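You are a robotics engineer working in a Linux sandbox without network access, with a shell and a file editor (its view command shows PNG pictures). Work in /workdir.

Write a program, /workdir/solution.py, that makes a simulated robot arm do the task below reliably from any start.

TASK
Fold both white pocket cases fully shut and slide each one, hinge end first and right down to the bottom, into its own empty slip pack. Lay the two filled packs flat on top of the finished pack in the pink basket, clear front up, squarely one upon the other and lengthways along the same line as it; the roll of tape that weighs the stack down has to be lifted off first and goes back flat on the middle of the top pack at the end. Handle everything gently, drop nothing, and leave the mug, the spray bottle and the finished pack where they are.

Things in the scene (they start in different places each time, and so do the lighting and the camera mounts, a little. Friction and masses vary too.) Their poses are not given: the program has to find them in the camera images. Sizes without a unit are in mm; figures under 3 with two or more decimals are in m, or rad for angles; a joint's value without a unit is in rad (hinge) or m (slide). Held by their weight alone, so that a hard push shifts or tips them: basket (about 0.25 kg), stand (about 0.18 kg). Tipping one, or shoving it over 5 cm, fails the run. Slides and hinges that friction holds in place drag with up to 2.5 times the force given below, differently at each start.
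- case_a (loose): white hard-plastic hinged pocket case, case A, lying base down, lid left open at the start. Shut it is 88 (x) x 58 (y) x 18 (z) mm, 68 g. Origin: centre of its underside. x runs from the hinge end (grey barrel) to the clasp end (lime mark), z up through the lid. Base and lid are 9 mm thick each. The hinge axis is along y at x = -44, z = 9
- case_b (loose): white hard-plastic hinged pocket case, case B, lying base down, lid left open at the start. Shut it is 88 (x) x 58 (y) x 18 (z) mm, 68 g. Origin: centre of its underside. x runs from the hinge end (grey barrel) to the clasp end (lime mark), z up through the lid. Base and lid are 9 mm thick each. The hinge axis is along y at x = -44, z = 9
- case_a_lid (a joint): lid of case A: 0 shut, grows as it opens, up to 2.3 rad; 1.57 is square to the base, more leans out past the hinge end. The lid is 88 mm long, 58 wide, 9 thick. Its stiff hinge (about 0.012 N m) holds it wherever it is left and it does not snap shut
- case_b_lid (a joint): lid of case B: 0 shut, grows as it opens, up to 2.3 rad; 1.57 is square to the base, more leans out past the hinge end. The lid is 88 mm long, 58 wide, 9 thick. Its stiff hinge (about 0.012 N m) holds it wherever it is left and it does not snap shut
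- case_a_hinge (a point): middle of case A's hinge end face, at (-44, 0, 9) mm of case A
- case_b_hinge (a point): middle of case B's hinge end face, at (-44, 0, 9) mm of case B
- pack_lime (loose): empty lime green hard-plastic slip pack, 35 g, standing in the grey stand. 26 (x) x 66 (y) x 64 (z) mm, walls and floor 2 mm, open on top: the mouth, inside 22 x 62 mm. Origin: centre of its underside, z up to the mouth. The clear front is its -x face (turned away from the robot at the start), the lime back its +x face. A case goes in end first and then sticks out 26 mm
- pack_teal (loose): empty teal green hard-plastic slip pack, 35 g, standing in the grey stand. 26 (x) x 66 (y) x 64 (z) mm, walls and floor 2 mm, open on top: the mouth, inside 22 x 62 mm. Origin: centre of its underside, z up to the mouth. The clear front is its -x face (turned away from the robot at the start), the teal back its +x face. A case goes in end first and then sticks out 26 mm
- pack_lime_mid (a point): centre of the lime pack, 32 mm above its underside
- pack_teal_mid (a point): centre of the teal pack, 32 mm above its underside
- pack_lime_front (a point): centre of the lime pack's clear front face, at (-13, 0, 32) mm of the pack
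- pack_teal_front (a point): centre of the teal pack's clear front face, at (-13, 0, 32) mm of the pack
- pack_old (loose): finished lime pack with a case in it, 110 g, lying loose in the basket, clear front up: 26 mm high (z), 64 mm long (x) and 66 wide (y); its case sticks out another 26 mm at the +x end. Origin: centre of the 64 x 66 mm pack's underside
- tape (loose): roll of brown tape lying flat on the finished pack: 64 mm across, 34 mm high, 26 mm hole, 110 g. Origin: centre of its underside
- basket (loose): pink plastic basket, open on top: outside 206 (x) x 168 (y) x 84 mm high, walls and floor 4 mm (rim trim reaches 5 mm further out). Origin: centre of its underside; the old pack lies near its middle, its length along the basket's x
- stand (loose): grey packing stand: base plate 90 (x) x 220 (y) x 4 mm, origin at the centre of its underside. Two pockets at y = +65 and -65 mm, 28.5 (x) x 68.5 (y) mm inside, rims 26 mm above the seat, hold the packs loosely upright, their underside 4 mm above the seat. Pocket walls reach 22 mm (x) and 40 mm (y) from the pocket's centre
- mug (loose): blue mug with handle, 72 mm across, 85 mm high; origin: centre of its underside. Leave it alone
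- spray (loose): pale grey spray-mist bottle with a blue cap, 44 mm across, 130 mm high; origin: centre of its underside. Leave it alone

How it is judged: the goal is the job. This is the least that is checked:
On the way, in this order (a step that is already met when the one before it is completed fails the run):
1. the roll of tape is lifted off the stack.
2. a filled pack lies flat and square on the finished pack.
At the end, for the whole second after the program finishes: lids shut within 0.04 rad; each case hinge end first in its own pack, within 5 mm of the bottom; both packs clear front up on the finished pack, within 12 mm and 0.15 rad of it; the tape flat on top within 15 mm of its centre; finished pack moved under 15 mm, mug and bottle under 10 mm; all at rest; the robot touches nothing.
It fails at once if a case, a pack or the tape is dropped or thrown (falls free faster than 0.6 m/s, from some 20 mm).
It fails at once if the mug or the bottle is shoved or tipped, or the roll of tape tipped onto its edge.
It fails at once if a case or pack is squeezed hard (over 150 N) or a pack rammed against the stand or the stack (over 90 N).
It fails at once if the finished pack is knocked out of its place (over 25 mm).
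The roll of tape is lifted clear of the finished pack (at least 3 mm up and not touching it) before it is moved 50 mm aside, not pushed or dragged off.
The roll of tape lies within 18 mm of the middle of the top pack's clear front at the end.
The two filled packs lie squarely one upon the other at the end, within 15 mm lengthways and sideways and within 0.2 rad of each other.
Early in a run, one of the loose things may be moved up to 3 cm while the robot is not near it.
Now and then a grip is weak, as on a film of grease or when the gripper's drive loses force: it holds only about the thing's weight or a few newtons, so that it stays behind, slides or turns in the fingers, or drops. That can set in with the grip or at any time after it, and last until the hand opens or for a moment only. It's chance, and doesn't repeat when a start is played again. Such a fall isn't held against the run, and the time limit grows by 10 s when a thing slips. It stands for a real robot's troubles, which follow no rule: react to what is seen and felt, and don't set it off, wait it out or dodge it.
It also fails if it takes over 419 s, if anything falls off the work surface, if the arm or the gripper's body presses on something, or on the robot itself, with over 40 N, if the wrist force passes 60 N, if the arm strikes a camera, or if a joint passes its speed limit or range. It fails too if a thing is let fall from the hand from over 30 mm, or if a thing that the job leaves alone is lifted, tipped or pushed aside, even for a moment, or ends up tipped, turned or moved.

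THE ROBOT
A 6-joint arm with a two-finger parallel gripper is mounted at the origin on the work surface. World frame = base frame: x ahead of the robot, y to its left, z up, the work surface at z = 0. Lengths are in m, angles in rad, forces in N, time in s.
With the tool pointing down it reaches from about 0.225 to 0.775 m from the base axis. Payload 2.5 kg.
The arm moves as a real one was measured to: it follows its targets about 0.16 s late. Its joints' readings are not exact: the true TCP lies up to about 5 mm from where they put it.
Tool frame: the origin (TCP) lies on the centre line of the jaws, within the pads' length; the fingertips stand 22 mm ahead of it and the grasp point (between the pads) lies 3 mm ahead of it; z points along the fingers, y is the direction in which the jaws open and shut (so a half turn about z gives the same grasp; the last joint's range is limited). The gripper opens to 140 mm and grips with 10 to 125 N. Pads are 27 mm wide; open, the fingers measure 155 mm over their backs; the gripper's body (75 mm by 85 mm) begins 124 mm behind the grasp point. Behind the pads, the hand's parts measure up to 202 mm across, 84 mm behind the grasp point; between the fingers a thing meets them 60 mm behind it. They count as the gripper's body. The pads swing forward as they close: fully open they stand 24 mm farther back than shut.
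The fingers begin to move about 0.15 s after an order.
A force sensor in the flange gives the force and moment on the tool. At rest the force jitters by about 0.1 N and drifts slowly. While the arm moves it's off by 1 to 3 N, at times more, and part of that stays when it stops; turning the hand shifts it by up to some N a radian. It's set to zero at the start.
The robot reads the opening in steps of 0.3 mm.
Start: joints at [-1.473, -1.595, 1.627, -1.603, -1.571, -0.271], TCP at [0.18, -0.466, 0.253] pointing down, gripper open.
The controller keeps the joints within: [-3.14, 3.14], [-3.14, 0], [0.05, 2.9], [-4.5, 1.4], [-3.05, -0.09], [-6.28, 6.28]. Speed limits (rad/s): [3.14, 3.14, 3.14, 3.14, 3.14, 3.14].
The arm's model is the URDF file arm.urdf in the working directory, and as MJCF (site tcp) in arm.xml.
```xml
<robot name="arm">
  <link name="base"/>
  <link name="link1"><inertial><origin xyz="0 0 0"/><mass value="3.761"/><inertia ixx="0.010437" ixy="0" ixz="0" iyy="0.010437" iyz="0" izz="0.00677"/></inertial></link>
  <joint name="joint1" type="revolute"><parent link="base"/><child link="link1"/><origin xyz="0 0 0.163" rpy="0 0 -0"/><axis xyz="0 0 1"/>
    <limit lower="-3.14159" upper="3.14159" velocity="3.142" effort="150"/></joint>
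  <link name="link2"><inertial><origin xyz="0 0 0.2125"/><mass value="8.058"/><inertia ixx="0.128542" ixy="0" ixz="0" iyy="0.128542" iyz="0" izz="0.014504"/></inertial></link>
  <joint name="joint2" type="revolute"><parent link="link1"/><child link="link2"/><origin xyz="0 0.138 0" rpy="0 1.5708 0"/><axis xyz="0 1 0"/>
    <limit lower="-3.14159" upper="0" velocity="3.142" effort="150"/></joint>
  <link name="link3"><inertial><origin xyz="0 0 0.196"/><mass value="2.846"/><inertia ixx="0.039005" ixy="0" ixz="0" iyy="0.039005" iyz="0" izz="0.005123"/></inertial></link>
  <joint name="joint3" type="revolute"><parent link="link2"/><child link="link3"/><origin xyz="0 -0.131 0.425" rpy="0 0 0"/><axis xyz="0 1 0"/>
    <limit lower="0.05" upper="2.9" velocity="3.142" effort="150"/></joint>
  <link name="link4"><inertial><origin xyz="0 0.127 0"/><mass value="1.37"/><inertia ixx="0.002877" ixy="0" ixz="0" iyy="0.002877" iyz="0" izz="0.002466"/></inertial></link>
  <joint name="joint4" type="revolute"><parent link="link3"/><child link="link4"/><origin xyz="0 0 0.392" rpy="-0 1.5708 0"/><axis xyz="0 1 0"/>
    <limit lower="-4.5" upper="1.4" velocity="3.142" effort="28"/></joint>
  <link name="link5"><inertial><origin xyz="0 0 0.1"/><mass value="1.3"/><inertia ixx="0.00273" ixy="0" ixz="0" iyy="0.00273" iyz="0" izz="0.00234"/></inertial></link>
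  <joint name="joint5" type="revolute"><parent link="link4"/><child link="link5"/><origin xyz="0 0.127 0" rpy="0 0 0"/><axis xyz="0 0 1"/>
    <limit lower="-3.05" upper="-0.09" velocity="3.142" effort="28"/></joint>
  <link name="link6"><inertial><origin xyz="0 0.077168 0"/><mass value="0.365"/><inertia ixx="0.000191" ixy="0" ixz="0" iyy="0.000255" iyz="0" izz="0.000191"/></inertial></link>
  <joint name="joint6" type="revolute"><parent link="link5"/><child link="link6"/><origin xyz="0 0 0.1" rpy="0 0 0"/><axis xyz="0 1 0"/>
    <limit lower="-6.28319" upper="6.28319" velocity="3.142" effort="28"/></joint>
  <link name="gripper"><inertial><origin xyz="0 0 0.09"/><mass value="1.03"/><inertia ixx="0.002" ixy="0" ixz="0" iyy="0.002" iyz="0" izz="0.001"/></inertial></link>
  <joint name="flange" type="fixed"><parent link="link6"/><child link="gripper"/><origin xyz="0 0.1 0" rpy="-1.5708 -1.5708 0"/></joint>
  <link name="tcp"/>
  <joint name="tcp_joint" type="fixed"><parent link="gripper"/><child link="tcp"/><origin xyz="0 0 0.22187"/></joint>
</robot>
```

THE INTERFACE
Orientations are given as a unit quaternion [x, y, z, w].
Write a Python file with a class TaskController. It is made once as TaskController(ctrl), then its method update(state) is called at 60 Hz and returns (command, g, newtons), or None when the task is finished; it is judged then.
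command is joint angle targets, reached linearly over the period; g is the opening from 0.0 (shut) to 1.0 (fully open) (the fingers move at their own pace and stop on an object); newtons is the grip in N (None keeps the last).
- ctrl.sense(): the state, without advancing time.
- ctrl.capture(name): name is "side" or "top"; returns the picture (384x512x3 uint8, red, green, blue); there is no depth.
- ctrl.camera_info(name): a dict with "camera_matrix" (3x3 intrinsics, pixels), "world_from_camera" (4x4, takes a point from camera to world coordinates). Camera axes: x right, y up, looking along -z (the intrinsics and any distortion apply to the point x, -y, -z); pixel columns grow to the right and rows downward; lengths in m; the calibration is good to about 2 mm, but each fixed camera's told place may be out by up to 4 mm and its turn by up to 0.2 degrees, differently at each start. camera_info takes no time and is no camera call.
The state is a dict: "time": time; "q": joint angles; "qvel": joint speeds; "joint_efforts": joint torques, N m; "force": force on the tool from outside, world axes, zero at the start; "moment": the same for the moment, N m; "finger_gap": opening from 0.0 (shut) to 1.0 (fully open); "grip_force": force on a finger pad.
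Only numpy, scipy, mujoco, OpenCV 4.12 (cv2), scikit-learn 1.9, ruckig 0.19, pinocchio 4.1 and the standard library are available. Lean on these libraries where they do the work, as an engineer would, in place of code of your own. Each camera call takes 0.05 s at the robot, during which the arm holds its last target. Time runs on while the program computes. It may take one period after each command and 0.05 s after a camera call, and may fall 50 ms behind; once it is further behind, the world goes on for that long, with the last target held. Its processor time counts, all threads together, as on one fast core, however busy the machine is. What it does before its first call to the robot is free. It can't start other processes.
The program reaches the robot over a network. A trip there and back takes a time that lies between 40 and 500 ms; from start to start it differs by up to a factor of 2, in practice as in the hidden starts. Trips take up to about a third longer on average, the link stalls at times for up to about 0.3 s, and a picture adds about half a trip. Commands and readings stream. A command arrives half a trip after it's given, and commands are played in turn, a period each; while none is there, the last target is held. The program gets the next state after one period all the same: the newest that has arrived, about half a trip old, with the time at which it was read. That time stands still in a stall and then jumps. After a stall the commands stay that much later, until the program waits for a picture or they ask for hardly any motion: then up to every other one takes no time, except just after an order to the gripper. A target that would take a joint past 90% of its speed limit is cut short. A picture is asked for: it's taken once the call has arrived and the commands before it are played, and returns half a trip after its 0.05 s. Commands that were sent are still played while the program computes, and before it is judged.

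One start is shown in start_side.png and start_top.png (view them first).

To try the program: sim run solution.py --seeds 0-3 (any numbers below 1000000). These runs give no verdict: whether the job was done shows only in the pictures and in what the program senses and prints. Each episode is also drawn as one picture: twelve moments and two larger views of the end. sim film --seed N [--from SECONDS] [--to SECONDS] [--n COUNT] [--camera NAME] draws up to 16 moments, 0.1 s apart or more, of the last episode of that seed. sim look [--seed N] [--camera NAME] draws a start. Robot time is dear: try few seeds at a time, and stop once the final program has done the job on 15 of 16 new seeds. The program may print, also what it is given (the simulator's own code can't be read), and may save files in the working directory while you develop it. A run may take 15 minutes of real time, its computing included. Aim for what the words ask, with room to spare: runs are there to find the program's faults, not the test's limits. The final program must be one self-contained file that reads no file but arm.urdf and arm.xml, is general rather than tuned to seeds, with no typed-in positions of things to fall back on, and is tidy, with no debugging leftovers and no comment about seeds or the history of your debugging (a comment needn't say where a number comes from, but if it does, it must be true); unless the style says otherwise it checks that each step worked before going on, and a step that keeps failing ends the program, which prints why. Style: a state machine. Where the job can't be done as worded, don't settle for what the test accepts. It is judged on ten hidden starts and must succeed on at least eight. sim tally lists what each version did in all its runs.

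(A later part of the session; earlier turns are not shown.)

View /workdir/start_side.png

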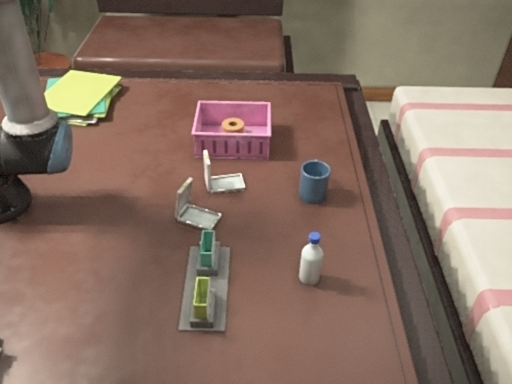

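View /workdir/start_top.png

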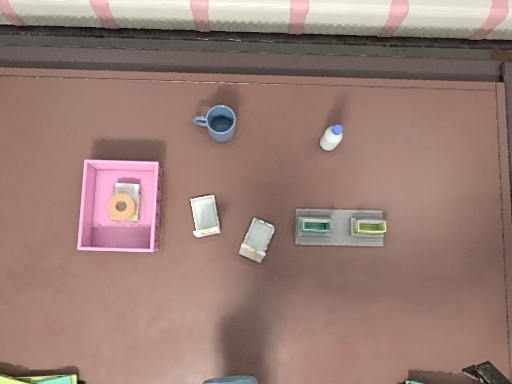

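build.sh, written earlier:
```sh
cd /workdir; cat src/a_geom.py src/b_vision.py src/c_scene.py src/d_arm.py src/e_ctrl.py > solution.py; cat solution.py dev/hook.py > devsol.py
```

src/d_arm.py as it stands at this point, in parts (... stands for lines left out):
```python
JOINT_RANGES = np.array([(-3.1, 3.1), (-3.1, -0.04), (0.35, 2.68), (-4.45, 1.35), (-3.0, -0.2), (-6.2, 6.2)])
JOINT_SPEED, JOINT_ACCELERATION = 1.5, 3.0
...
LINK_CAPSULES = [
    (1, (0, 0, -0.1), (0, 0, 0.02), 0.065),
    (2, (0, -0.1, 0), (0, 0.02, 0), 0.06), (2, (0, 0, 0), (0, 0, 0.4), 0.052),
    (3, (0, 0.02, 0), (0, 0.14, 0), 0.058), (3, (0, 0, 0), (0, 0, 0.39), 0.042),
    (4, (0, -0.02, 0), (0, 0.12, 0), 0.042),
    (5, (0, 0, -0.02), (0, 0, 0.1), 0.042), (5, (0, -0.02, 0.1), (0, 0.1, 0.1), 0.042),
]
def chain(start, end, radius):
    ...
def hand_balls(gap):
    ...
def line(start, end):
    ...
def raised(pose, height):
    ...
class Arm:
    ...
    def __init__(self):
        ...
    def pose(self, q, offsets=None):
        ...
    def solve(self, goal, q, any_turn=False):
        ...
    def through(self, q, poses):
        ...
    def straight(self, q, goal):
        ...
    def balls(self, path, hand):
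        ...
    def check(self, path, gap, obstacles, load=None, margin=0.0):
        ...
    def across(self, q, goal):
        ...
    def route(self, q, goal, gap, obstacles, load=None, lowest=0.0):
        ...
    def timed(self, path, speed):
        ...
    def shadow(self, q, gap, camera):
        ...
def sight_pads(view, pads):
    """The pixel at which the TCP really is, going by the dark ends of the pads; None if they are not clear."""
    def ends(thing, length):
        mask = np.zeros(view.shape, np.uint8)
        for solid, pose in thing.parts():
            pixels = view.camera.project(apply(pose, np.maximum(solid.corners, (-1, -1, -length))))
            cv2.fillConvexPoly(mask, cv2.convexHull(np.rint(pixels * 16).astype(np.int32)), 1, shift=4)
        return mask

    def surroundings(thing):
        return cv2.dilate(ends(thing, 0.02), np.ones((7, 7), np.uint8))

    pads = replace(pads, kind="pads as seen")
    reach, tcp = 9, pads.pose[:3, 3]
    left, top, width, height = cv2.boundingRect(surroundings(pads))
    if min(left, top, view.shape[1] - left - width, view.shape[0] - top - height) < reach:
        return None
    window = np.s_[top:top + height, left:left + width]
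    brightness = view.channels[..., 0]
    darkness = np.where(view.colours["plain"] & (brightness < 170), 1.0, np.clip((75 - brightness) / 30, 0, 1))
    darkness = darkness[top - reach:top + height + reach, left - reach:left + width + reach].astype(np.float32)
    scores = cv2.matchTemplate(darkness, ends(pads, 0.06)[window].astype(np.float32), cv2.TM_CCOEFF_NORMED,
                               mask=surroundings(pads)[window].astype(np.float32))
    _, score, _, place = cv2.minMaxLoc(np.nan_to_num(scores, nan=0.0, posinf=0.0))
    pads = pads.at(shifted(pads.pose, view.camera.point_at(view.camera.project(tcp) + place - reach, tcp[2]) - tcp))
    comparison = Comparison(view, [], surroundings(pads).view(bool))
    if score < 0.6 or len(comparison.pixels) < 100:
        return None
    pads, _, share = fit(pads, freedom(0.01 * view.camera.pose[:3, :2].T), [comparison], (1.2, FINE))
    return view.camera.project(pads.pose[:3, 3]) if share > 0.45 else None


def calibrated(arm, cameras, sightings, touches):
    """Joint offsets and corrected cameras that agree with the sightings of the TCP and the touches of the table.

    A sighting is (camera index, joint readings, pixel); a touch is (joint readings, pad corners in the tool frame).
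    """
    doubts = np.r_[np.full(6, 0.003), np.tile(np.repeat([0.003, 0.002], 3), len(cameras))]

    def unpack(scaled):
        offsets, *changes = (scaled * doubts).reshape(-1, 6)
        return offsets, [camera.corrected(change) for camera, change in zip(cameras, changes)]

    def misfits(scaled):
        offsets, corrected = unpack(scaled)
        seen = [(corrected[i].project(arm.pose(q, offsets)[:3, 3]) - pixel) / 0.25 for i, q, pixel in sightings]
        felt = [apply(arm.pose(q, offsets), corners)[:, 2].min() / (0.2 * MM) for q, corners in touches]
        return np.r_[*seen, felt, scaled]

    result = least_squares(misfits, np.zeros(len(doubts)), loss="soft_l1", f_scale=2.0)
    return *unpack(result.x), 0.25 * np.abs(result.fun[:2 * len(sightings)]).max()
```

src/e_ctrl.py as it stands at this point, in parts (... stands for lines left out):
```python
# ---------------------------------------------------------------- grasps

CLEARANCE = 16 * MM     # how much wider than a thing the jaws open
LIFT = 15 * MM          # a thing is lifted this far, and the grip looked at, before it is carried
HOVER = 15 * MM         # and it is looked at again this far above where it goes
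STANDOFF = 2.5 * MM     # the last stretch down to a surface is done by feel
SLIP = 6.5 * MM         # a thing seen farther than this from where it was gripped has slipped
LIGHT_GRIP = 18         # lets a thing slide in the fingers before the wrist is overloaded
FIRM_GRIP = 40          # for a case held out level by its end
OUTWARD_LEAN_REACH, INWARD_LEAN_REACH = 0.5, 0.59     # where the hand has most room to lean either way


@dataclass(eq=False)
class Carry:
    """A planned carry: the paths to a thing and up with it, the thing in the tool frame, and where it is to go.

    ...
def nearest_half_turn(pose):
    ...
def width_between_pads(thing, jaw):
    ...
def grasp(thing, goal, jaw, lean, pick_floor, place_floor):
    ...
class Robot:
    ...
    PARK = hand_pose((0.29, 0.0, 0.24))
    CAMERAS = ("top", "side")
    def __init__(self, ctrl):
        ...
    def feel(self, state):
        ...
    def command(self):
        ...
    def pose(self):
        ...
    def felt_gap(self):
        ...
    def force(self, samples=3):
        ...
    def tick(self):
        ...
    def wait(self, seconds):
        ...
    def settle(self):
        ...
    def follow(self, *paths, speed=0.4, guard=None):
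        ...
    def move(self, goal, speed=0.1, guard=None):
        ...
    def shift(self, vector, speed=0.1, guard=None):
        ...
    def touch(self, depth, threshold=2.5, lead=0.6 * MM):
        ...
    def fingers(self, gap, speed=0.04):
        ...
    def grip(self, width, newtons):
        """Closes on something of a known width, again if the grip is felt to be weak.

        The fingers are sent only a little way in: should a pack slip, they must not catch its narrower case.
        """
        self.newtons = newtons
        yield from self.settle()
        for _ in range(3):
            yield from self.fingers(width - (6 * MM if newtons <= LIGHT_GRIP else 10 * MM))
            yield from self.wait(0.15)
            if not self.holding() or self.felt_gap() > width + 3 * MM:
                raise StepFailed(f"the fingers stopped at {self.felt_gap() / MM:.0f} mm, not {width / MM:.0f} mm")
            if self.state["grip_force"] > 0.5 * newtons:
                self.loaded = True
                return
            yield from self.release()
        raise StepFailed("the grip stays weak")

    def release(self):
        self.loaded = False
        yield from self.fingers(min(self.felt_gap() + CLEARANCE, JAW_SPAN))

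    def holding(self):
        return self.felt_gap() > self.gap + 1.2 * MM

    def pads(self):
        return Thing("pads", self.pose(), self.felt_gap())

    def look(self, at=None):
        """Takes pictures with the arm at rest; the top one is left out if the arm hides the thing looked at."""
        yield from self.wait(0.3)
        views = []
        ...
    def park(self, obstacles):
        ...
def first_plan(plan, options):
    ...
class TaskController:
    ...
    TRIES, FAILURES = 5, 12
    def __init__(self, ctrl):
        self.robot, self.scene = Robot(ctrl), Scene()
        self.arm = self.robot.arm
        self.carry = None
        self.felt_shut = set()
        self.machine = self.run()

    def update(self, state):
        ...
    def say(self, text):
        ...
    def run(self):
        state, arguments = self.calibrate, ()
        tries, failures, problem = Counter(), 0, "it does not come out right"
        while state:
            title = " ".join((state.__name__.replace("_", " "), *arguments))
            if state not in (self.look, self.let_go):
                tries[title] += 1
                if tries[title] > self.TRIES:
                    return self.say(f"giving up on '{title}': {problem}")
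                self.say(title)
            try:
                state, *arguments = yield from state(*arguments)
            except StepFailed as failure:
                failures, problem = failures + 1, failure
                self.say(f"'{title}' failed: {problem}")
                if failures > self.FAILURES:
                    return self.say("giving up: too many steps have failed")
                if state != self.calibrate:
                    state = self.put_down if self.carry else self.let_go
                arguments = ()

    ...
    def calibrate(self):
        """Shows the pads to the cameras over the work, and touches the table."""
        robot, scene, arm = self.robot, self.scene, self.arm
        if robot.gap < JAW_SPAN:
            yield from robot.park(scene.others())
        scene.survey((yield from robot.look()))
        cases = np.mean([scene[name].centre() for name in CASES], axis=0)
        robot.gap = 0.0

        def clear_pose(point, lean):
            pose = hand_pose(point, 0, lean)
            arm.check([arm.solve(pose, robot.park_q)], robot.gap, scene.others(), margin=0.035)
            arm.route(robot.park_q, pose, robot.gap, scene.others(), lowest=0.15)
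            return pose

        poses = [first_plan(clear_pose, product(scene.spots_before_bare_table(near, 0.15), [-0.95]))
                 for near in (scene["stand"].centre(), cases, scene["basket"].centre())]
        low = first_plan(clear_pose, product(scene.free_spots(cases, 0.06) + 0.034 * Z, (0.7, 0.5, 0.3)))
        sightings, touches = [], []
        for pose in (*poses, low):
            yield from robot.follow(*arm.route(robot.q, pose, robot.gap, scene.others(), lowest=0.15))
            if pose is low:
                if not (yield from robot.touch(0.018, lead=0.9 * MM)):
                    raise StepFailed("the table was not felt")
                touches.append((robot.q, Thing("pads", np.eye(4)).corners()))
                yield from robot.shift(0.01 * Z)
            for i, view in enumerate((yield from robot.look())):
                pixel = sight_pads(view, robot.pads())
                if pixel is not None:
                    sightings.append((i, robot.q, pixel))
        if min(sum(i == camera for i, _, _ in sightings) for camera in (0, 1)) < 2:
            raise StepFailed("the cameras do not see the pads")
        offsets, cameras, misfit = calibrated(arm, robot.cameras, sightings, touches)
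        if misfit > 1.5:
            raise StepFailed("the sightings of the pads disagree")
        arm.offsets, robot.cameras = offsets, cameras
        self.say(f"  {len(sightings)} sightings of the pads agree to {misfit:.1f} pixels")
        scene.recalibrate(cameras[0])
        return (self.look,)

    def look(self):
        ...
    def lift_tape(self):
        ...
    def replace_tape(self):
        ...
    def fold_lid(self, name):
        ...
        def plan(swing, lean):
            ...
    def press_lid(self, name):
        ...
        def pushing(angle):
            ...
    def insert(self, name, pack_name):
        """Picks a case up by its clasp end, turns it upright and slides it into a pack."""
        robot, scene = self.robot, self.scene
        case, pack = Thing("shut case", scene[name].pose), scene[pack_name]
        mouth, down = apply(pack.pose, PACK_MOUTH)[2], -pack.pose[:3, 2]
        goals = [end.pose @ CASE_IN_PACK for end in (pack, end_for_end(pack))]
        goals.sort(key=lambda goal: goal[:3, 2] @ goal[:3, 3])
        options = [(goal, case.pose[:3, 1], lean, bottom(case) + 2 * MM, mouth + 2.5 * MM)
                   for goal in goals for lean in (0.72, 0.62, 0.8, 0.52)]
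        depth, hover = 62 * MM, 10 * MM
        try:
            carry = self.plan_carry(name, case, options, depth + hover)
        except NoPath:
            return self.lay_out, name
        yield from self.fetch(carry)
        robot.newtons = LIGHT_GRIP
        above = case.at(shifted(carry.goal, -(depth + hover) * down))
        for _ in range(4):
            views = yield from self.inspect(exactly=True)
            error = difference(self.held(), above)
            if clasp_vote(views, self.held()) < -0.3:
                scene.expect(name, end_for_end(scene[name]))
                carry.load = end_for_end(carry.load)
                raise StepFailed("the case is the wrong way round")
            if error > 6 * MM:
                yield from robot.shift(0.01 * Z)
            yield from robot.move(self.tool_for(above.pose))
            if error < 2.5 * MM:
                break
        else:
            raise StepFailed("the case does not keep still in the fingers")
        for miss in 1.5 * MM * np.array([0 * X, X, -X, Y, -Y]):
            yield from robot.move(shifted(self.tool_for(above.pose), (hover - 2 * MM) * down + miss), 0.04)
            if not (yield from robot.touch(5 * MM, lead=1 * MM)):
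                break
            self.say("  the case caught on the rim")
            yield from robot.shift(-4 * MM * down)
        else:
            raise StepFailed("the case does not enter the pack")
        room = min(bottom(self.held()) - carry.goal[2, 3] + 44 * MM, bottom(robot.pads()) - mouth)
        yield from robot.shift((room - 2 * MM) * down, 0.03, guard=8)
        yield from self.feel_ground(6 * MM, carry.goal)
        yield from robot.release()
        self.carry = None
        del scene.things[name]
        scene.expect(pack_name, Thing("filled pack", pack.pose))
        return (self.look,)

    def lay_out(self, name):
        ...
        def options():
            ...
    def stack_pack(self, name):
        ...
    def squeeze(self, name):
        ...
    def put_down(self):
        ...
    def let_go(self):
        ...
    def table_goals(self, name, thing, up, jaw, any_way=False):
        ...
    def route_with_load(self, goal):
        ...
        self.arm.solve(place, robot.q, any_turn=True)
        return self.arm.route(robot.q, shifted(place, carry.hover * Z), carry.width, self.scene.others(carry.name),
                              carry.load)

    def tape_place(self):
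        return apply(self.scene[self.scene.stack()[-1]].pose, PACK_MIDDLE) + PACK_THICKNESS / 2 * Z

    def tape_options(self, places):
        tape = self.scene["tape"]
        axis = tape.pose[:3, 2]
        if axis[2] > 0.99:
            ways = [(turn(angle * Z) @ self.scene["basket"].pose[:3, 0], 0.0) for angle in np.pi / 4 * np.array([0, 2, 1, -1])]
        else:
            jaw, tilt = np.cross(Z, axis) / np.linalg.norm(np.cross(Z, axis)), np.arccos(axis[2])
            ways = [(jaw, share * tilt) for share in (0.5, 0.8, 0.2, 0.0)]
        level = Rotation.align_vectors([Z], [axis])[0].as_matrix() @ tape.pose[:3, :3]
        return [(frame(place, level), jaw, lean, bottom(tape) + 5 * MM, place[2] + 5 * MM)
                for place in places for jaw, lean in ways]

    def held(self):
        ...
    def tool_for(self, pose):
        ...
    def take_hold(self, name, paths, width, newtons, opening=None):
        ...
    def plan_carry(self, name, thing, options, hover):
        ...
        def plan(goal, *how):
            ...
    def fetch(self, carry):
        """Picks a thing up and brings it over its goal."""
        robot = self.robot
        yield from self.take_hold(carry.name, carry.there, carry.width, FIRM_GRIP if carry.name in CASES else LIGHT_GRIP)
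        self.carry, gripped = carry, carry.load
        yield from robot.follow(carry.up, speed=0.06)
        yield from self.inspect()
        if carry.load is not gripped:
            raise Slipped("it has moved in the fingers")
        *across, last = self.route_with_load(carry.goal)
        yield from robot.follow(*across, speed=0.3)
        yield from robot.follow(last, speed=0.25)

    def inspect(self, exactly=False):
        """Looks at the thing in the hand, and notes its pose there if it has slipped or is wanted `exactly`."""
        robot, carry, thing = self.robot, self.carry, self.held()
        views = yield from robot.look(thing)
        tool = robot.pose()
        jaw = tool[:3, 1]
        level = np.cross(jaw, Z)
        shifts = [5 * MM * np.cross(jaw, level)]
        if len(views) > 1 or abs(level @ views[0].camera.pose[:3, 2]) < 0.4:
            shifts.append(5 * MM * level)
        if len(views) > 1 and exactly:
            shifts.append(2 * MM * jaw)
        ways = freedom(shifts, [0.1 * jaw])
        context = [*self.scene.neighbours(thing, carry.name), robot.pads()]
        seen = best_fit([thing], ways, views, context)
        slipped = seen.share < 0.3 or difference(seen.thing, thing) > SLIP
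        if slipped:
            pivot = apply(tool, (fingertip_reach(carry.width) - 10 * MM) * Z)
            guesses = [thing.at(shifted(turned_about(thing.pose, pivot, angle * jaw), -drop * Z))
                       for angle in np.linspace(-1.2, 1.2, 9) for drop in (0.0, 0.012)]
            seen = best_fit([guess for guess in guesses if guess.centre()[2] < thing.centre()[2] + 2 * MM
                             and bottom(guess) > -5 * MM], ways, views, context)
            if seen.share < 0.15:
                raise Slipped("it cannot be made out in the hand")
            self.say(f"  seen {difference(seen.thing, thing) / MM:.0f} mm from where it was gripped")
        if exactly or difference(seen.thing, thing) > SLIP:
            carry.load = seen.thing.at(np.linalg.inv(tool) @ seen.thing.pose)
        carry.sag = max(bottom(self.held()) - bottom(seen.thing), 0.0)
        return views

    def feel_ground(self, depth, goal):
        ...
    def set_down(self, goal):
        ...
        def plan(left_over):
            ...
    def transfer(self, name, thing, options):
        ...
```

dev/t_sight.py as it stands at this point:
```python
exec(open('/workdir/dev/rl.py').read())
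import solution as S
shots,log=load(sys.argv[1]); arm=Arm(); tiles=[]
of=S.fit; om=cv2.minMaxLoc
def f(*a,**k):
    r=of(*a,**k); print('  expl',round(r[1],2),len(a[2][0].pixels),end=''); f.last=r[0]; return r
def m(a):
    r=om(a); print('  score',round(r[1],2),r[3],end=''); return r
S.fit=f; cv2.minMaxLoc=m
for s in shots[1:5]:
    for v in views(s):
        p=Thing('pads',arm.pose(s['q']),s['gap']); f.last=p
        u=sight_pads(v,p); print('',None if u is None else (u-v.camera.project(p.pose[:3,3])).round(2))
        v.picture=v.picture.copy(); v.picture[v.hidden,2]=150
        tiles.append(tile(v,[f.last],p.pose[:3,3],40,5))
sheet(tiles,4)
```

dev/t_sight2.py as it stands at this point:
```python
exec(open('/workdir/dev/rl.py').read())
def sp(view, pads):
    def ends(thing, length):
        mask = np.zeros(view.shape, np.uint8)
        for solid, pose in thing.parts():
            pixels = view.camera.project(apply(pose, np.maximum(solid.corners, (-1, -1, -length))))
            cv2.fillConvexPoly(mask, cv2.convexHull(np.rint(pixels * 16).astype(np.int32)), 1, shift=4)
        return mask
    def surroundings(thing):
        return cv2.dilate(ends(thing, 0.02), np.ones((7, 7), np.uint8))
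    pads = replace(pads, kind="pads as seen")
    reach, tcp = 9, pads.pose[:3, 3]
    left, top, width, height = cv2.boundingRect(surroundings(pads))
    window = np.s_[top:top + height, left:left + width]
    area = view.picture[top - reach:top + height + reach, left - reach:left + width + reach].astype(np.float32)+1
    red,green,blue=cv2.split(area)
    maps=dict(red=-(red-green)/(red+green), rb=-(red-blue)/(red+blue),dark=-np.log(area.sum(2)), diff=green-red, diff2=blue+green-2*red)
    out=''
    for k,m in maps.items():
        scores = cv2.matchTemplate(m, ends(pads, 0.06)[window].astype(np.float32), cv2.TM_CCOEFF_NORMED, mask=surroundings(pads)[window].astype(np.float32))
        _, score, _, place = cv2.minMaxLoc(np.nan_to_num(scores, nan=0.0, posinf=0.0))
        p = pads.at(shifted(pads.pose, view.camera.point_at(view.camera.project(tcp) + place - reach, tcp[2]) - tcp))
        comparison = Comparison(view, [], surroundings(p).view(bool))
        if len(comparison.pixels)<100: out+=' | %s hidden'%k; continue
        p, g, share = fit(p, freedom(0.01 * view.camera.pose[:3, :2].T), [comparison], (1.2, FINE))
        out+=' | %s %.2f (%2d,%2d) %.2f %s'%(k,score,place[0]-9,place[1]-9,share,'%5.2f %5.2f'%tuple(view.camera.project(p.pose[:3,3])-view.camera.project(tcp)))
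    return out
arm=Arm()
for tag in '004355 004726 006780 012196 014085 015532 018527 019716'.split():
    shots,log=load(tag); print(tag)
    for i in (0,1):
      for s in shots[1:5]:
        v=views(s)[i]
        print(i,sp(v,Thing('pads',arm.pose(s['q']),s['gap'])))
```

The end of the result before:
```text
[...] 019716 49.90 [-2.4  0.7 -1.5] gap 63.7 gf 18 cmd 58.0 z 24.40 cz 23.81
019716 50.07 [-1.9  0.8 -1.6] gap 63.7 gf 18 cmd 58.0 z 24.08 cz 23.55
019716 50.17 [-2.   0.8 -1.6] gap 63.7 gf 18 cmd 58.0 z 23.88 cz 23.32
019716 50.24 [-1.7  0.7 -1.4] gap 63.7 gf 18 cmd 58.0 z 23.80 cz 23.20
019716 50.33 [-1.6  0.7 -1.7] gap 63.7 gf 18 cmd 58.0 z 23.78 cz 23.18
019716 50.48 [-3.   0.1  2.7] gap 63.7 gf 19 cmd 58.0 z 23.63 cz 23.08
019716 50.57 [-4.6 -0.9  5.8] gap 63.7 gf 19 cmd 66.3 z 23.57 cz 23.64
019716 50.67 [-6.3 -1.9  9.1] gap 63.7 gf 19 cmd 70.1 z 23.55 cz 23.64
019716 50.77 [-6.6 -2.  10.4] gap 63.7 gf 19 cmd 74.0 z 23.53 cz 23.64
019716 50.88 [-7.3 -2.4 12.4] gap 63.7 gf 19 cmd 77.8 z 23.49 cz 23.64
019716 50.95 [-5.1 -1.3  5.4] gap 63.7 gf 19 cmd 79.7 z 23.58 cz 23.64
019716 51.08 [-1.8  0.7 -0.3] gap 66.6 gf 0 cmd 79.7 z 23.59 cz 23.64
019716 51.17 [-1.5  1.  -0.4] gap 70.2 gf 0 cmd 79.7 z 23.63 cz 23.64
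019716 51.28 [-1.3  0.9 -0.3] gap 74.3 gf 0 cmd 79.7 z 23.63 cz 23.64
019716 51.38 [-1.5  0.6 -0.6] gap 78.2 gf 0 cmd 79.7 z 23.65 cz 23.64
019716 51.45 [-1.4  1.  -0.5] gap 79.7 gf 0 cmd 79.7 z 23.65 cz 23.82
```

```bash
cd /workdir && cp -r src /tmp/src_run2 && python - <<'EOF'
exec(open('dev/ed.py').read())
sub('d_arm.py','''    brightness = view.channels[..., 0]
    darkness = np.where(view.colours["plain"] & (brightness < 170), 1.0, np.clip((75 - brightness) / 30, 0, 1))
    darkness = darkness[top - reach:top + height + reach, left - reach:left + width + reach].astype(np.float32)
    scores = cv2.matchTemplate(darkness, ends(pads, 0.06)[window].astype(np.float32), cv2.TM_CCOEFF_NORMED,
''','''    redness = view.channels[top - reach:top + height + reach, left - reach:left + width + reach, 1]
    scores = cv2.matchTemplate(-redness, ends(pads, 0.06)[window].astype(np.float32), cv2.TM_CCOEFF_NORMED,
''')
sub('d_arm.py','"""The pixel at which the TCP really is, going by the dark ends of the pads; None if they are not clear."""',
 '"""The pixel at which the TCP really is, going by the pads\' grey ends against the reddish table; None if unclear."""')
sub('d_arm.py','if share > 0.45 else None','if share > 0.4 else None')
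sub('d_arm.py','''    A sighting is (camera index, joint readings, pixel); a touch is (joint readings, pad corners in the tool frame).
    """
''','''    A sighting is (camera index, joint readings, pixel); a touch is (joint readings, pad corners in the tool frame).
    Sightings that disagree with the rest are left out.
    """
    if min(sum(i == camera for i, _, _ in sightings) for camera in range(len(cameras))) < 2:
        raise StepFailed("there are too few good sightings of the pads")
''')
sub('d_arm.py','''    return *unpack(result.x), 0.25 * np.abs(result.fun[:2 * len(sightings)]).max()''',
'''    errors = 0.25 * np.abs(result.fun[:2 * len(sightings)]).reshape(-1, 2).max(1)
    if errors.max() > 1.2:
        return calibrated(arm, cameras, [s for s, error in zip(sightings, errors) if error < errors.max()], touches)
    return unpack(result.x)''')
e='e_ctrl.py'
sub(e,'''LIGHT_GRIP = 18         # lets a thing slide in the fingers before the wrist is overloaded
FIRM_GRIP = 40          # for a case held out level by its end
''','''TAPE_SLIP = 12 * MM     # the same for the roll, whose tilt the cameras show less well
GRIP, CASE_GRIP = 18, 25    # light, so that a thing that is rammed slides in the fingers
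''')
sub(e,'''            yield from self.fingers(width - (6 * MM if newtons <= LIGHT_GRIP else 10 * MM))''','''            yield from self.fingers(width - (6 * MM if newtons <= GRIP else 8 * MM))''')
sub(e,'''            if self.state["grip_force"] > 0.5 * newtons:
''','''            if self.firm():
''')
sub(e,'''    def pads(self):
''','''    def firm(self):
        return self.state["grip_force"] > 0.5 * self.newtons

    def pads(self):
''')
sub(e,'''        robot.newtons = LIGHT_GRIP
''','')
sub(e,'FIRM_GRIP if carry.name in CASES else LIGHT_GRIP','CASE_GRIP if carry.name in CASES else GRIP')
sub(e,'''        if carry.load is not gripped:
            raise Slipped("it has moved in the fingers")
''','''        if not robot.firm():
            raise Slipped("the grip has gone weak")
        if difference(carry.load, gripped) > (1 * MM if self.attempt < 3 else 15 * MM):
            raise Slipped("it has moved in the fingers")
''')
sub(e,'''        """Picks a thing up and brings it over its goal."""''','''        """Picks a thing up and brings it over its goal.  From the third attempt on, a small slip is allowed for."""''')
sub(e,'''        slipped = seen.share < 0.3 or difference(seen.thing, thing) > SLIP
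        if slipped:
''','''        slip = TAPE_SLIP if carry.name == "tape" else SLIP
        if seen.share < (0.3 if difference(seen.thing, thing) < slip else 0.6):
''')
sub(e,'''            self.say(f"  seen {difference(seen.thing, thing) / MM:.0f} mm from where it was gripped")
        if exactly or difference(seen.thing, thing) > SLIP:
''','''        moved = difference(seen.thing, thing)
        if moved > slip:
            self.say(f"  seen {moved / MM:.0f} mm from where it was gripped")
        if exactly or moved > slip:
''')
sub(e,'''        self.carry = None
        self.felt_shut = set()
''','''        self.carry, self.attempt = None, 0
        self.sightings, self.felt_shut = [], set()
''')
sub(e,'''                tries[title] += 1
                if tries[title] > self.TRIES:
''','''                self.attempt = tries[title] = tries[title] + 1
                if self.attempt > self.TRIES:
''')
sub(e,'''        """Shows the pads to the cameras over the work, and touches the table."""''','''        """Shows the pads to the cameras over the work and touches the table, at other spots in each attempt."""''')
between(e,'''        poses = [first_plan(clear_pose''','''        scene.recalibrate(cameras[0])''','''@@''')
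s=open('src/e_ctrl.py').read(); i=s.index('@@'); print(s[i-200:i+200])
EOF
```

```text
         arm.check([arm.solve(pose, robot.park_q)], robot.gap, scene.others(), margin=0.035)
            arm.route(robot.park_q, pose, robot.gap, scene.others(), lowest=0.15)
            return pose

@@        scene.recalibrate(cameras[0])
        return (self.look,)

    def look(self):
        """Finds everything with the arm out of the way, and decides what is to be done next."""
        robot,
```

```bash
cd /workdir && python - <<'EOF'
exec(open('dev/ed.py').read())
e='e_ctrl.py'
sub(e,'@@','''        skip = 8 * (self.attempt - 1)
        poses = [first_plan(clear_pose, product(scene.spots_before_bare_table(near, 0.15)[skip:], [-0.95]))
                 for near in (scene["stand"].centre(), cases, scene["basket"].centre())]
        low = first_plan(clear_pose, product(scene.free_spots(cases, 0.06)[skip:] + 0.034 * Z, (0.7, 0.5, 0.3)))
        touches = []
        for pose in (*poses, low):
            yield from robot.follow(*arm.route(robot.q, pose, robot.gap, scene.others(), lowest=0.15))
            if pose is low:
                if not (yield from robot.touch(0.018, lead=0.9 * MM)):
                    raise StepFailed("the table was not felt")
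                touches.append((robot.q, Thing("pads", np.eye(4)).corners()))
                yield from robot.shift(0.01 * Z)
            for i, view in enumerate((yield from robot.look())):
                pixel = sight_pads(view, robot.pads())
                if pixel is not None:
                    self.sightings.append((i, robot.q, pixel))
        arm.offsets, robot.cameras = calibrated(arm, robot.cameras, self.sightings, touches)
''')
sub(e,'scene.recalibrate(cameras[0])','scene.recalibrate(robot.cameras[0])')
sub(e,'''            ways = [(turn(angle * Z) @ self.scene["basket"].pose[:3, 0], 0.0) for angle in np.pi / 4 * np.array([0, 2, 1, -1])]
''','''            sight = heading(tape.centre() - self.robot.cameras[1].position)
            ways = [(turn((sight + angle) * Z) @ Y, 0.0) for angle in np.pi / 4 * np.array([0, 1, -1, 2])]
''')
sub(e,'''    def tape_options(self, places):
''','''    def tape_options(self, places):
        """Grips on the roll, those first that let the side camera see it between the fingers."""
''')
sub(e,'''        yield from robot.shift((room - 2 * MM) * down, 0.03, guard=8)
        yield from self.feel_ground(6 * MM, carry.goal)''','''        yield from robot.shift((room - 3 * MM) * down, 0.03, guard=8)
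        yield from self.feel_ground(7 * MM, carry.goal)''')
EOF
sh build.sh; cat dev/t_sight.py | head -3 >/dev/null; OMP_NUM_THREADS=1 python - <<'EOF'
exec(open('/workdir/dev/rl.py').read())
for tag in '004355 004726 006780 012196 014085 015532 018527 019716'.split():
    shots,log=load(tag); arm=Arm(); S=[]
    for s in shots[1:5]:
        for i,v in enumerate(views(s)):
            u=sight_pads(v,Thing('pads',arm.pose(s['q']),s['gap']))
            if u is not None: S.append((i,s['q'],u))
    off,cams=calibrated(arm,[v.camera for v in views(shots[1])],S,[])
    print(tag,[i for i,_,_ in S],[round(float(np.abs(cams[i].project(arm.pose(q,off)[:3,3])-u).max()),2) for i,q,u in S])
EOF
sed -n 1,200p dev/mysim.py | tail -60
```

```text
004355 [0, 1, 0, 1, 0, 1, 1] [0.02, 0.11, 0.05, 0.07, 0.05, 0.05, 0.22]
004726 [0, 1, 0, 1, 0, 1] [0.08, 0.09, 0.1, 0.03, 0.07, 0.17]
006780 [0, 1, 0, 1, 0, 1, 0] [0.12, 0.13, 0.05, 0.04, 0.08, 0.13, 0.24]
012196 [0, 1, 0, 1, 0, 1, 0, 1] [0.14, 0.06, 0.21, 0.04, 0.04, 0.13, 0.09, 0.19]
014085 [0, 1, 0, 1, 0, 1, 0, 1] [0.08, 0.03, 0.33, 0.06, 0.04, 0.14, 0.22, 0.08]
015532 [0, 1, 0, 1, 0, 1, 1] [0.01, 0.15, 0.03, 0.13, 0.03, 0.15, 0.07]
018527 [0, 1, 0, 1, 0, 1, 0, 1] [0.23, 0.25, 0.09, 0.04, 0.04, 0.11, 0.21, 0.25]
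019716 [0, 1, 0, 1, 0, 1, 0, 1] [0.15, 0.02, 0.05, 0.04, 0.09, 0.05, 0.08, 0.05]
            for k,(so,T) in enumerate(parts):
                c0=c.count; c.draw_solid(so,T)
                for j in range(c.count-c0):
                    nl=so.normals[so.patches.index(j)]; nn=T[:3,:3]@nl; b=base.get(n,(240,242,238)); nm=so.names[j]
                    if so is CASE_SHUT: b=(240,242,238)
                    if nm=='clasp': b=(205,225,135)
                    if nm=='inside': b=(205,215,208)
                    if so is PACK and nm==(1,3): b=(190,195,185)
                    if n=='spray' and k==1: b=(90,115,215)
                    col.append(np.array(b)*(.66+.34*nn[2]+.1*nn[0]+.06*nn[1])*(.75 if nm=='floor' else 1))
        im=c.painted(np.array(col)); a=s.arm.shadow(s.q,s.gap(),cam); im[cv2.erode(a.view(np.uint8),np.ones((5,5)))>0]=(70,70,70)
        im=np.clip(cv2.GaussianBlur(im,(0,0),.5)+s.r.normal(0,1.5,im.shape),0,255).astype(np.uint8); s.last=getattr(s,'last',{}); s.last[name]=im; return im
    def verdict(s):
        t=s.things(); bad=[]; o=t['old'].pose; zs=[]
        for n in PACKS:
            e=apply(np.linalg.inv(o),apply(t[n].pose,PACK_MIDDLE))-PACK_MIDDLE; zs.append(-e[0])
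            if np.abs(e[1:]).max()>.012 or np.linalg.norm(turn_vector(t[n].pose[:3,:3]@o[:3,:3].T))>.15: bad.append(n+' off')
            if not any(np.linalg.norm(apply(t[k].pose,CASE_HINGE)-apply(t[n].pose,[0,0,.002]))<.006 and t[k].joint<.04 for k in CASES): bad.append(n+' case')
        if np.linalg.norm(t['tape'].centre()-apply(o,PACK_MIDDLE)-.082*Z)>.012: bad.append('tape')
        for n,l in (('mug',.005),('spray',.005),('old',.015),('basket',.05),('stand',.05)):
            if np.linalg.norm((s.T(n)-s.init[n])[:3,3])>l: bad.append(n+' moved')
        if s.peak>60: bad.append('force %.0f at %.0f'%(s.peak,s.pt))
        if s.now()>419+s.extra: bad.append('time')
        return bad
def episode(seed):
    r=np.random.default_rng(seed+999); k=int(r.choice([1,4,5,6,7,8,9,10,4,6,7])); ev=(k,round(r.choice([0,r.uniform(0,3),r.uniform(2,7),r.uniform(2,10)]),1),r.choice([99,99,.15,.4]),round(r.choice([r.uniform(.3,1.3),r.uniform(.3,1.3),r.uniform(1,4)]),1))
    if seed>=200: ev=(k,round(r.choice([r.uniform(.5,3),r.uniform(2,5),r.uniform(2,7)]),1),r.choice([99,99,.2,.4]),round(r.uniform(.1,.8),1))
    if seed%100==0: ev=(0,0,0,0)
    out=io.StringIO()
    with contextlib.redirect_stdout(out):
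        w=World(seed,ev); tc=TaskController(w); up=tc.scene.update; n=[0]
        def upd(v):
            try: up(v)
            finally:
                tr=w.things(); o=[]
                for k,t in tc.scene.things.items():
                    if k in CASES+PACKS+('tape',):
                        k0=k; k=min(CASES,key=lambda c:np.linalg.norm(tr[c].centre()-t.centre())) if k in CASES else k; e=np.linalg.norm(t.pose[:3,3]-tr[k].pose[:3,3])*1e3; u=upward(tr[k])
                        if e>4 or np.abs(u).max()<.99 or k0 in lost: o.append('%s err %.0f true %s up %s j%.2f | est %s %s up %s j%.3f'%(k,e,(tr[k].centre()*1e3).round(),u.round(2),tr[k].joint,t.kind,(t.centre()*1e3).round(),upward(t).round(2),t.joint))
                if o and len(v)>1:
                    print('      ##',' ; '.join(o)); n[0]+=1
                    if n[0]<3: pickle.dump(([(x.camera.matrix,x.camera.pose,x.picture,x.hidden) for x in v],{k:(t.kind,t.pose,t.joint) for k,t in tc.scene.things.items()}),open('/tmp/my_%d_%d.pkl'%(seed,n[0]),'wb'))
        def upd2(v):
            nonlocal lost; lost=set(tc.scene.lost); upd(v)
        lost=set(); tc.scene.update=upd2; w.cpu=0
        try:
            while w.now()<440:
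                t0=time.process_time(); p0=w.d.time; c=tc.update(w.sense()); dt=time.process_time()-t0
                if dt>.1: w.cpu+=max(dt-.25*(w.d.time>p0),0)
                if c is None: break
                w.step(c)
        except Exception: print(traceback.format_exc()); print('EXC')
    txt=out.getvalue(); open('/tmp/my_%d.log'%seed,'w').write(txt)
    fails=[l.split('s  ')[1][:70] for l in txt.splitlines() if 'failed' in l or 'giving' in l]
    return '%d %s %s t=%.0f F=%.0f %s %s'%(seed,w.verdict() or 'OK',tuple(float(e) for e in ev),w.now(),w.peak,'EXC' if 'EXC' in txt else '',fails[:3])
if __name__=='__main__':
    from multiprocessing import Pool
    seeds=[x for a in sys.argv[1:] for x in (range(int(a.split('-')[0]),int(a.split('-')[-1])+1))]
    with Pool(4) as p:
        for r in p.imap(episode,seeds): print(r,flush=True)
```

```bash
cd /workdir && time OMP_NUM_THREADS=1 python dev/mysim.py 0-11 201-220
```

```text
0 OK (0.0, 0.0, 0.0, 0.0) t=259 F=14  []
1 OK (5.0, 4.4, 0.15, 0.6) t=290 F=14  ["'insert case B teal' failed: it slid out of the fingers"]
2 OK (6.0, 2.9, 99.0, 0.5) t=267 F=14  ["'lay out teal' failed: it slid out of the fingers", "'stack pack teal' failed: it is no longer where it was seen"]
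3 OK (9.0, 1.1, 0.4, 0.5) t=262 F=14  []
4 OK (6.0, 0.0, 0.4, 2.8) t=264 F=14  []
5 OK (10.0, 0.0, 99.0, 0.4) t=261 F=14  []
6 OK (7.0, 0.0, 0.4, 2.5) t=280 F=13  []
7 OK (8.0, 1.8, 0.15, 2.1) t=262 F=14  []
8 OK (1.0, 0.0, 99.0, 0.8) t=282 F=14  ["'lift tape' failed: it slid out of the fingers"]
9 OK (6.0, 0.0, 99.0, 1.1) t=325 F=14  ["'lay out lime' failed: it has moved in the fingers", "'lay out lime' failed: it has moved in the fingers", "'lay out lime' failed: it slid out of the fingers"]
10 OK (4.0, 0.0, 0.4, 2.5) t=258 F=15  []
11 OK (10.0, 0.0, 0.4, 2.7) t=264 F=14  []
201 OK (10.0, 2.9, 99.0, 0.7) t=261 F=14  []
202 OK (6.0, 2.5, 0.4, 0.2) t=281 F=14  ["'lay out lime' failed: it slid out of the fingers"]
203 OK (10.0, 2.8, 99.0, 0.3) t=268 F=14  []
204 OK (7.0, 2.5, 0.2, 0.5) t=283 F=14  ["'lay out teal' failed: it slid out of the fingers"]
205 OK (10.0, 4.4, 0.2, 0.8) t=263 F=14  []
206 ['force 199 at 44'] (1.0, 4.4, 99.0, 0.7) t=272 F=199  ["'lift tape' failed: it slid out of the fingers"]
207 OK (5.0, 4.7, 0.2, 0.5) t=286 F=14  ["'insert case B teal' failed: it slid out of the fingers"]
208 OK (9.0, 2.6, 0.4, 0.4) t=261 F=15  []
209 OK (10.0, 5.2, 0.4, 0.8) t=266 F=14  []
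210 OK (7.0, 3.8, 0.4, 0.6) t=282 F=52  ["'replace tape' failed: it slid out of the fingers"]
211 OK (4.0, 3.9, 99.0, 0.2) t=281 F=14  ["'insert case A lime' failed: it slid out of the fingers"]
212 OK (6.0, 3.4, 99.0, 0.6) t=320 F=15  ["'lay out teal' failed: it slid out of the fingers", "'squeeze teal' failed: the hand would touch the stand"]
213 ['tape', 'force 203 at 267'] (1.0, 3.4, 0.2, 0.7) t=299 F=203  ["'lift tape' failed: it slid out of the fingers", "'look' failed: cannot find the tape", "'look' failed: cannot find the tape"]
214 OK (1.0, 1.7, 99.0, 0.1) t=281 F=14  ["'lift tape' failed: it slid out of the fingers"]
215 OK (7.0, 2.0, 0.4, 0.7) t=285 F=14  []
216 OK (5.0, 3.4, 0.2, 0.6) t=303 F=14  ["'insert case B teal' failed: it slid out of the fingers", "'insert case B teal' failed: the case is the wrong way round"]
217 OK (5.0, 1.9, 0.4, 0.7) t=283 F=15  ["'insert case B teal' failed: it has moved in the fingers"]
218 OK (7.0, 2.8, 99.0, 0.6) t=273 F=14  ["'replace tape' failed: it slid out of the fingers"]
219 OK (7.0, 2.4, 99.0, 0.7) t=277 F=14  ["'replace tape' failed: it slid out of the fingers"]
220 OK (7.0, 2.0, 0.2, 0.4) t=255 F=38  []

real	11m37.109s
user	44m50.085s
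sys	0m5.837s
```

```bash
cd /workdir && for s in 206 213 210 220 9; do echo == $s; cat /tmp/my_$s.log | cut -c1-220; done
```

```text
== 206
   0.0 s  calibrate
  27.4 s  lift tape
   >>> weak at 42.6 (1, np.float64(4.4), np.float64(99.0), 0.7)
  42.8 s  'lift tape' failed: it slid out of the fingers
  42.8 s  put down
      ## tape err 1 true [400. 259.  17.] up [0. 0. 1.] j0.00 | est tape [400. 260.  17.] up [0. 0. 1.] j0.000
  47.8 s  fold lid case A
  65.3 s  press lid case A
  72.8 s    lid down, -0.3 mm from the expected height
  75.9 s  fold lid case B
  85.9 s  press lid case B
  93.3 s    lid down, -0.3 mm from the expected height
  96.4 s  insert case A lime
 119.2 s    down, +0.3 mm from the expected height
 123.5 s  insert case B teal
 148.5 s    down, +0.2 mm from the expected height
 152.7 s  lay out lime
 172.7 s    down, -0.3 mm from the expected height
 177.5 s  stack pack lime
 194.2 s    down, +0.1 mm from the expected height
 200.0 s  lay out teal
 221.0 s    down, -0.2 mm from the expected height
 225.8 s  stack pack teal
 242.1 s    down, +0.1 mm from the expected height
 247.8 s  replace tape
 264.7 s    down, +0.1 mm from the expected height
 268.7 s  done
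== 213
   0.0 s  calibrate
  24.9 s  lift tape
   >>> weak at 39.3 (1, np.float64(3.4), np.float64(0.2), 0.7)
  39.5 s  'lift tape' failed: it slid out of the fingers
  39.5 s  put down
      ## tape err 137 true [418. 296.  32.] up [0.99 0.14 0.  ] j0.00 | est tape [572. 300.  47.] up [0. 0. 1.] j0.000
  43.4 s  'look' failed: cannot find the tape
      ## tape err 137 true [418. 292.  32.] up [0.97 0.24 0.  ] j0.00 | est tape [572. 300.  47.] up [0. 0. 1.] j0.000
  50.4 s  'look' failed: cannot find the tape
      ## tape err 26 true [418. 289.  32.] up [0.94 0.33 0.  ] j0.00 | est tape [418. 316.  32.] up [0. 1. 0.] j0.000
  58.2 s  fold lid case A
  73.1 s  press lid case A
  80.7 s    lid down, -0.4 mm from the expected height
      ## tape err 1 true [417. 261.  32.] up [0.36 0.93 0.  ] j0.00 | est tape [416. 262.  32.] up [ 0.34  0.94 -0.01] j0.000
  83.8 s  fold lid case B
  95.3 s  press lid case B
 102.7 s    lid down, -0.4 mm from the expected height
      ## tape err 23 true [416. 235.  32.] up [-0.46  0.89  0.  ] j0.00 | est tape [415. 257.  30.] up [0.14 0.99 0.02] j0.000
 105.7 s  insert case A lime
 127.5 s    down, +0.2 mm from the expected height
 131.6 s  insert case B teal
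 155.1 s    down, -0.2 mm from the expected height
      ## tape err 35 true [413. 165.  32.] up [-0.46 -0.89 -0.  ] j0.00 | est tape [412. 165.  33.] up [-0.48  0.88  0.01] j0.000
 159.1 s  lay out lime
 178.9 s    down, +0.1 mm from the expected height
      ## tape err 44 true [412. 134.  32.] up [ 0.46 -0.89 -0.  ] j0.00 | est tape [408. 156.  36.] up [-0.54  0.84 -0.11] j0.000
 183.7 s  stack pack lime
 200.3 s    down, +0.2 mm from the expected height
      ## tape err 58 true [410. 105.  32.] up [ 0.99 -0.17  0.  ] j0.00 | est tape [407. 149.  27.] up [-0.88  0.47 -0.1 ] j0.000
 206.3 s  lay out teal
 227.7 s    down, -0.1 mm from the expected height
      ## tape err 35 true [409.  73.  32.] up [ 0.68  0.73 -0.  ] j0.00 | est tape [408.  74.  31.] up [-0.67  0.74  0.  ] j0.000
 232.5 s  stack pack teal
 252.7 s    down, +0.3 mm from the expected height
      ## tape err 46 true [408.  43.  32.] up [-0.18  0.98 -0.  ] j0.00 | est tape [409.  73.  32.] up [0. 1. 0.] j0.000
 258.6 s  replace tape
 269.7 s  'replace tape' failed: the fingers stopped at 146 mm, not 64 mm
      ## tape err 9 true [380.  51.  32.] up [0.59 0.81 0.  ] j0.00 | est tape [382.  45.  38.] up [0.58 0.81 0.01] j0.000
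 273.2 s  replace tape
 273.2 s  'replace tape' failed: the hand would lie too flat
      ## tape err 10 true [365.  73.  32.] up [ 0.99  0.12 -0.  ] j0.00 | est tape [368.  66.  40.] up [-0.26  0.97  0.05] j0.000
 278.9 s  replace tape
 278.9 s  'replace tape' failed: the hand would lie too flat
      ## tape err 11 true [350.  94.  32.] up [ 0.76 -0.65  0.  ] j0.00 | est tape [353.  85.  39.] up [-0.78  0.63  0.03] j0.000
 284.6 s  replace tape
 284.6 s  'replace tape' failed: the hand would lie too flat
      ## tape err 10 true [336. 116.  32.] up [ 0.05 -1.   -0.  ] j0.00 | est tape [338. 110.  40.] up [-0.23  0.97  0.04] j0.000
 289.6 s  replace tape
 289.6 s  'replace tape' failed: the hand would lie too flat
      ## tape err 13 true [321. 138.  32.] up [-0.7  -0.71  0.  ] j0.00 | est tape [323. 128.  40.] up [-0.72  0.69  0.  ] j0.000
 295.2 s  giving up on 'replace tape': the hand would lie too flat
== 210
   0.0 s  calibrate
  24.6 s  lift tape
  43.8 s    down, +0.3 mm from the expected height
  48.9 s  fold lid case A
  58.7 s  press lid case A
  65.9 s    lid down, -0.1 mm from the expected height
  69.1 s  fold lid case B
  78.5 s  press lid case B
  85.8 s    lid down, -0.2 mm from the expected height
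  89.0 s  insert case A lime
 111.7 s    down, +0.0 mm from the expected height
 115.8 s  insert case B teal
 141.4 s    down, +0.0 mm from the expected height
 145.5 s  lay out teal
 164.6 s    down, -0.5 mm from the expected height
 169.4 s  stack pack teal
 185.7 s    down, +0.1 mm from the expected height
 191.6 s  lay out lime
 212.6 s    down, -0.5 mm from the expected height
 217.3 s  stack pack lime
 235.0 s    down, +0.1 mm from the expected height
 240.8 s  replace tape
   >>> weak at 253.2 (7, np.float64(3.8), np.float64(0.4), 0.6)
 253.3 s  'replace tape' failed: it slid out of the fingers
 253.3 s  put down
      ## teal err 4 true [567. 304.  43.] up [-1.  0. -0.] j0.00 | est filled pack [576. 308.  42.] up [-1.  0.  0.] j0.002 ; tape err 2 true [560. 296.  99.] up [-0.  0.  1.] j0.00 | est tape [561. 298.  99.] up [0. 0. 
 258.0 s  replace tape
 273.9 s    down, +0.2 mm from the expected height
      ## teal err 4 true [567. 304.  43.] up [-1. -0. -0.] j0.00 | est filled pack [576. 308.  42.] up [-1.  0.  0.] j0.002
 278.0 s  done
== 220
   0.0 s  calibrate
  25.6 s  lift tape
  44.4 s    down, +0.1 mm from the expected height
  48.9 s  fold lid case A
  59.3 s  press lid case A
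  66.3 s    lid down, +0.1 mm from the expected height
  69.4 s  fold lid case B
  78.7 s  press lid case B
  85.7 s    lid down, +0.1 mm from the expected height
  88.8 s  insert case A lime
 110.8 s    down, +0.8 mm from the expected height
 114.9 s  insert case B teal
 137.9 s    down, +0.8 mm from the expected height
 142.0 s  lay out teal
 160.9 s    down, +0.2 mm from the expected height
 165.7 s  stack pack teal
 181.6 s    down, +0.2 mm from the expected height
 187.4 s  lay out lime
 207.2 s    down, +0.2 mm from the expected height
 212.2 s  stack pack lime
 228.2 s    down, +0.1 mm from the expected height
 233.9 s  replace tape
   >>> weak at 244.0 (7, np.float64(2.0), np.float64(0.2), 0.4)
 246.9 s    seen 15 mm from where it was gripped
 248.6 s    down, +1.9 mm from the expected height
 252.9 s  done
== 9
   0.0 s  calibrate
  25.2 s  lift tape
  46.9 s    down, +0.1 mm from the expected height
  51.9 s  fold lid case A
  62.6 s  press lid case A
  69.9 s    lid down, -0.1 mm from the expected height
  72.9 s  fold lid case B
  82.3 s  press lid case B
  89.6 s    lid down, -0.1 mm from the expected height
  92.8 s  insert case A lime
 114.4 s    down, +0.1 mm from the expected height
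 118.4 s  insert case B teal
 143.1 s    down, +0.0 mm from the expected height
 147.1 s  lay out lime
   >>> weak at 154.3 (6, np.float64(0.0), np.float64(99.0), np.float64(1.1))
 156.1 s    seen 14 mm from where it was gripped
 156.1 s  'lay out lime' failed: it has moved in the fingers
 156.1 s  put down
 164.6 s    down, but no contact was felt
 168.9 s  lay out lime
 177.9 s    seen 14 mm from where it was gripped
 177.9 s  'lay out lime' failed: it has moved in the fingers
 177.9 s  put down
 186.4 s    down, but no contact was felt
 190.7 s  lay out lime
 198.6 s    seen 14 mm from where it was gripped
 199.7 s  'lay out lime' failed: it slid out of the fingers
 199.7 s  put down
      ## lime err 0 true [ 550. -190.   36.] up [0. 0. 1.] j0.00 | est filled pack [ 550. -189.   43.] up [0. 0. 1.] j0.000
 203.9 s  lay out lime
 223.6 s    down, -0.3 mm from the expected height
 228.4 s  stack pack lime
 244.7 s    down, +0.2 mm from the expected height
 250.7 s  lay out teal
 271.7 s    down, +0.1 mm from the expected height
 276.5 s  stack pack teal
 294.7 s    down, +0.1 mm from the expected height
 300.5 s  replace tape
 317.7 s    down, +0.1 mm from the expected height
 322.1 s  done
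```

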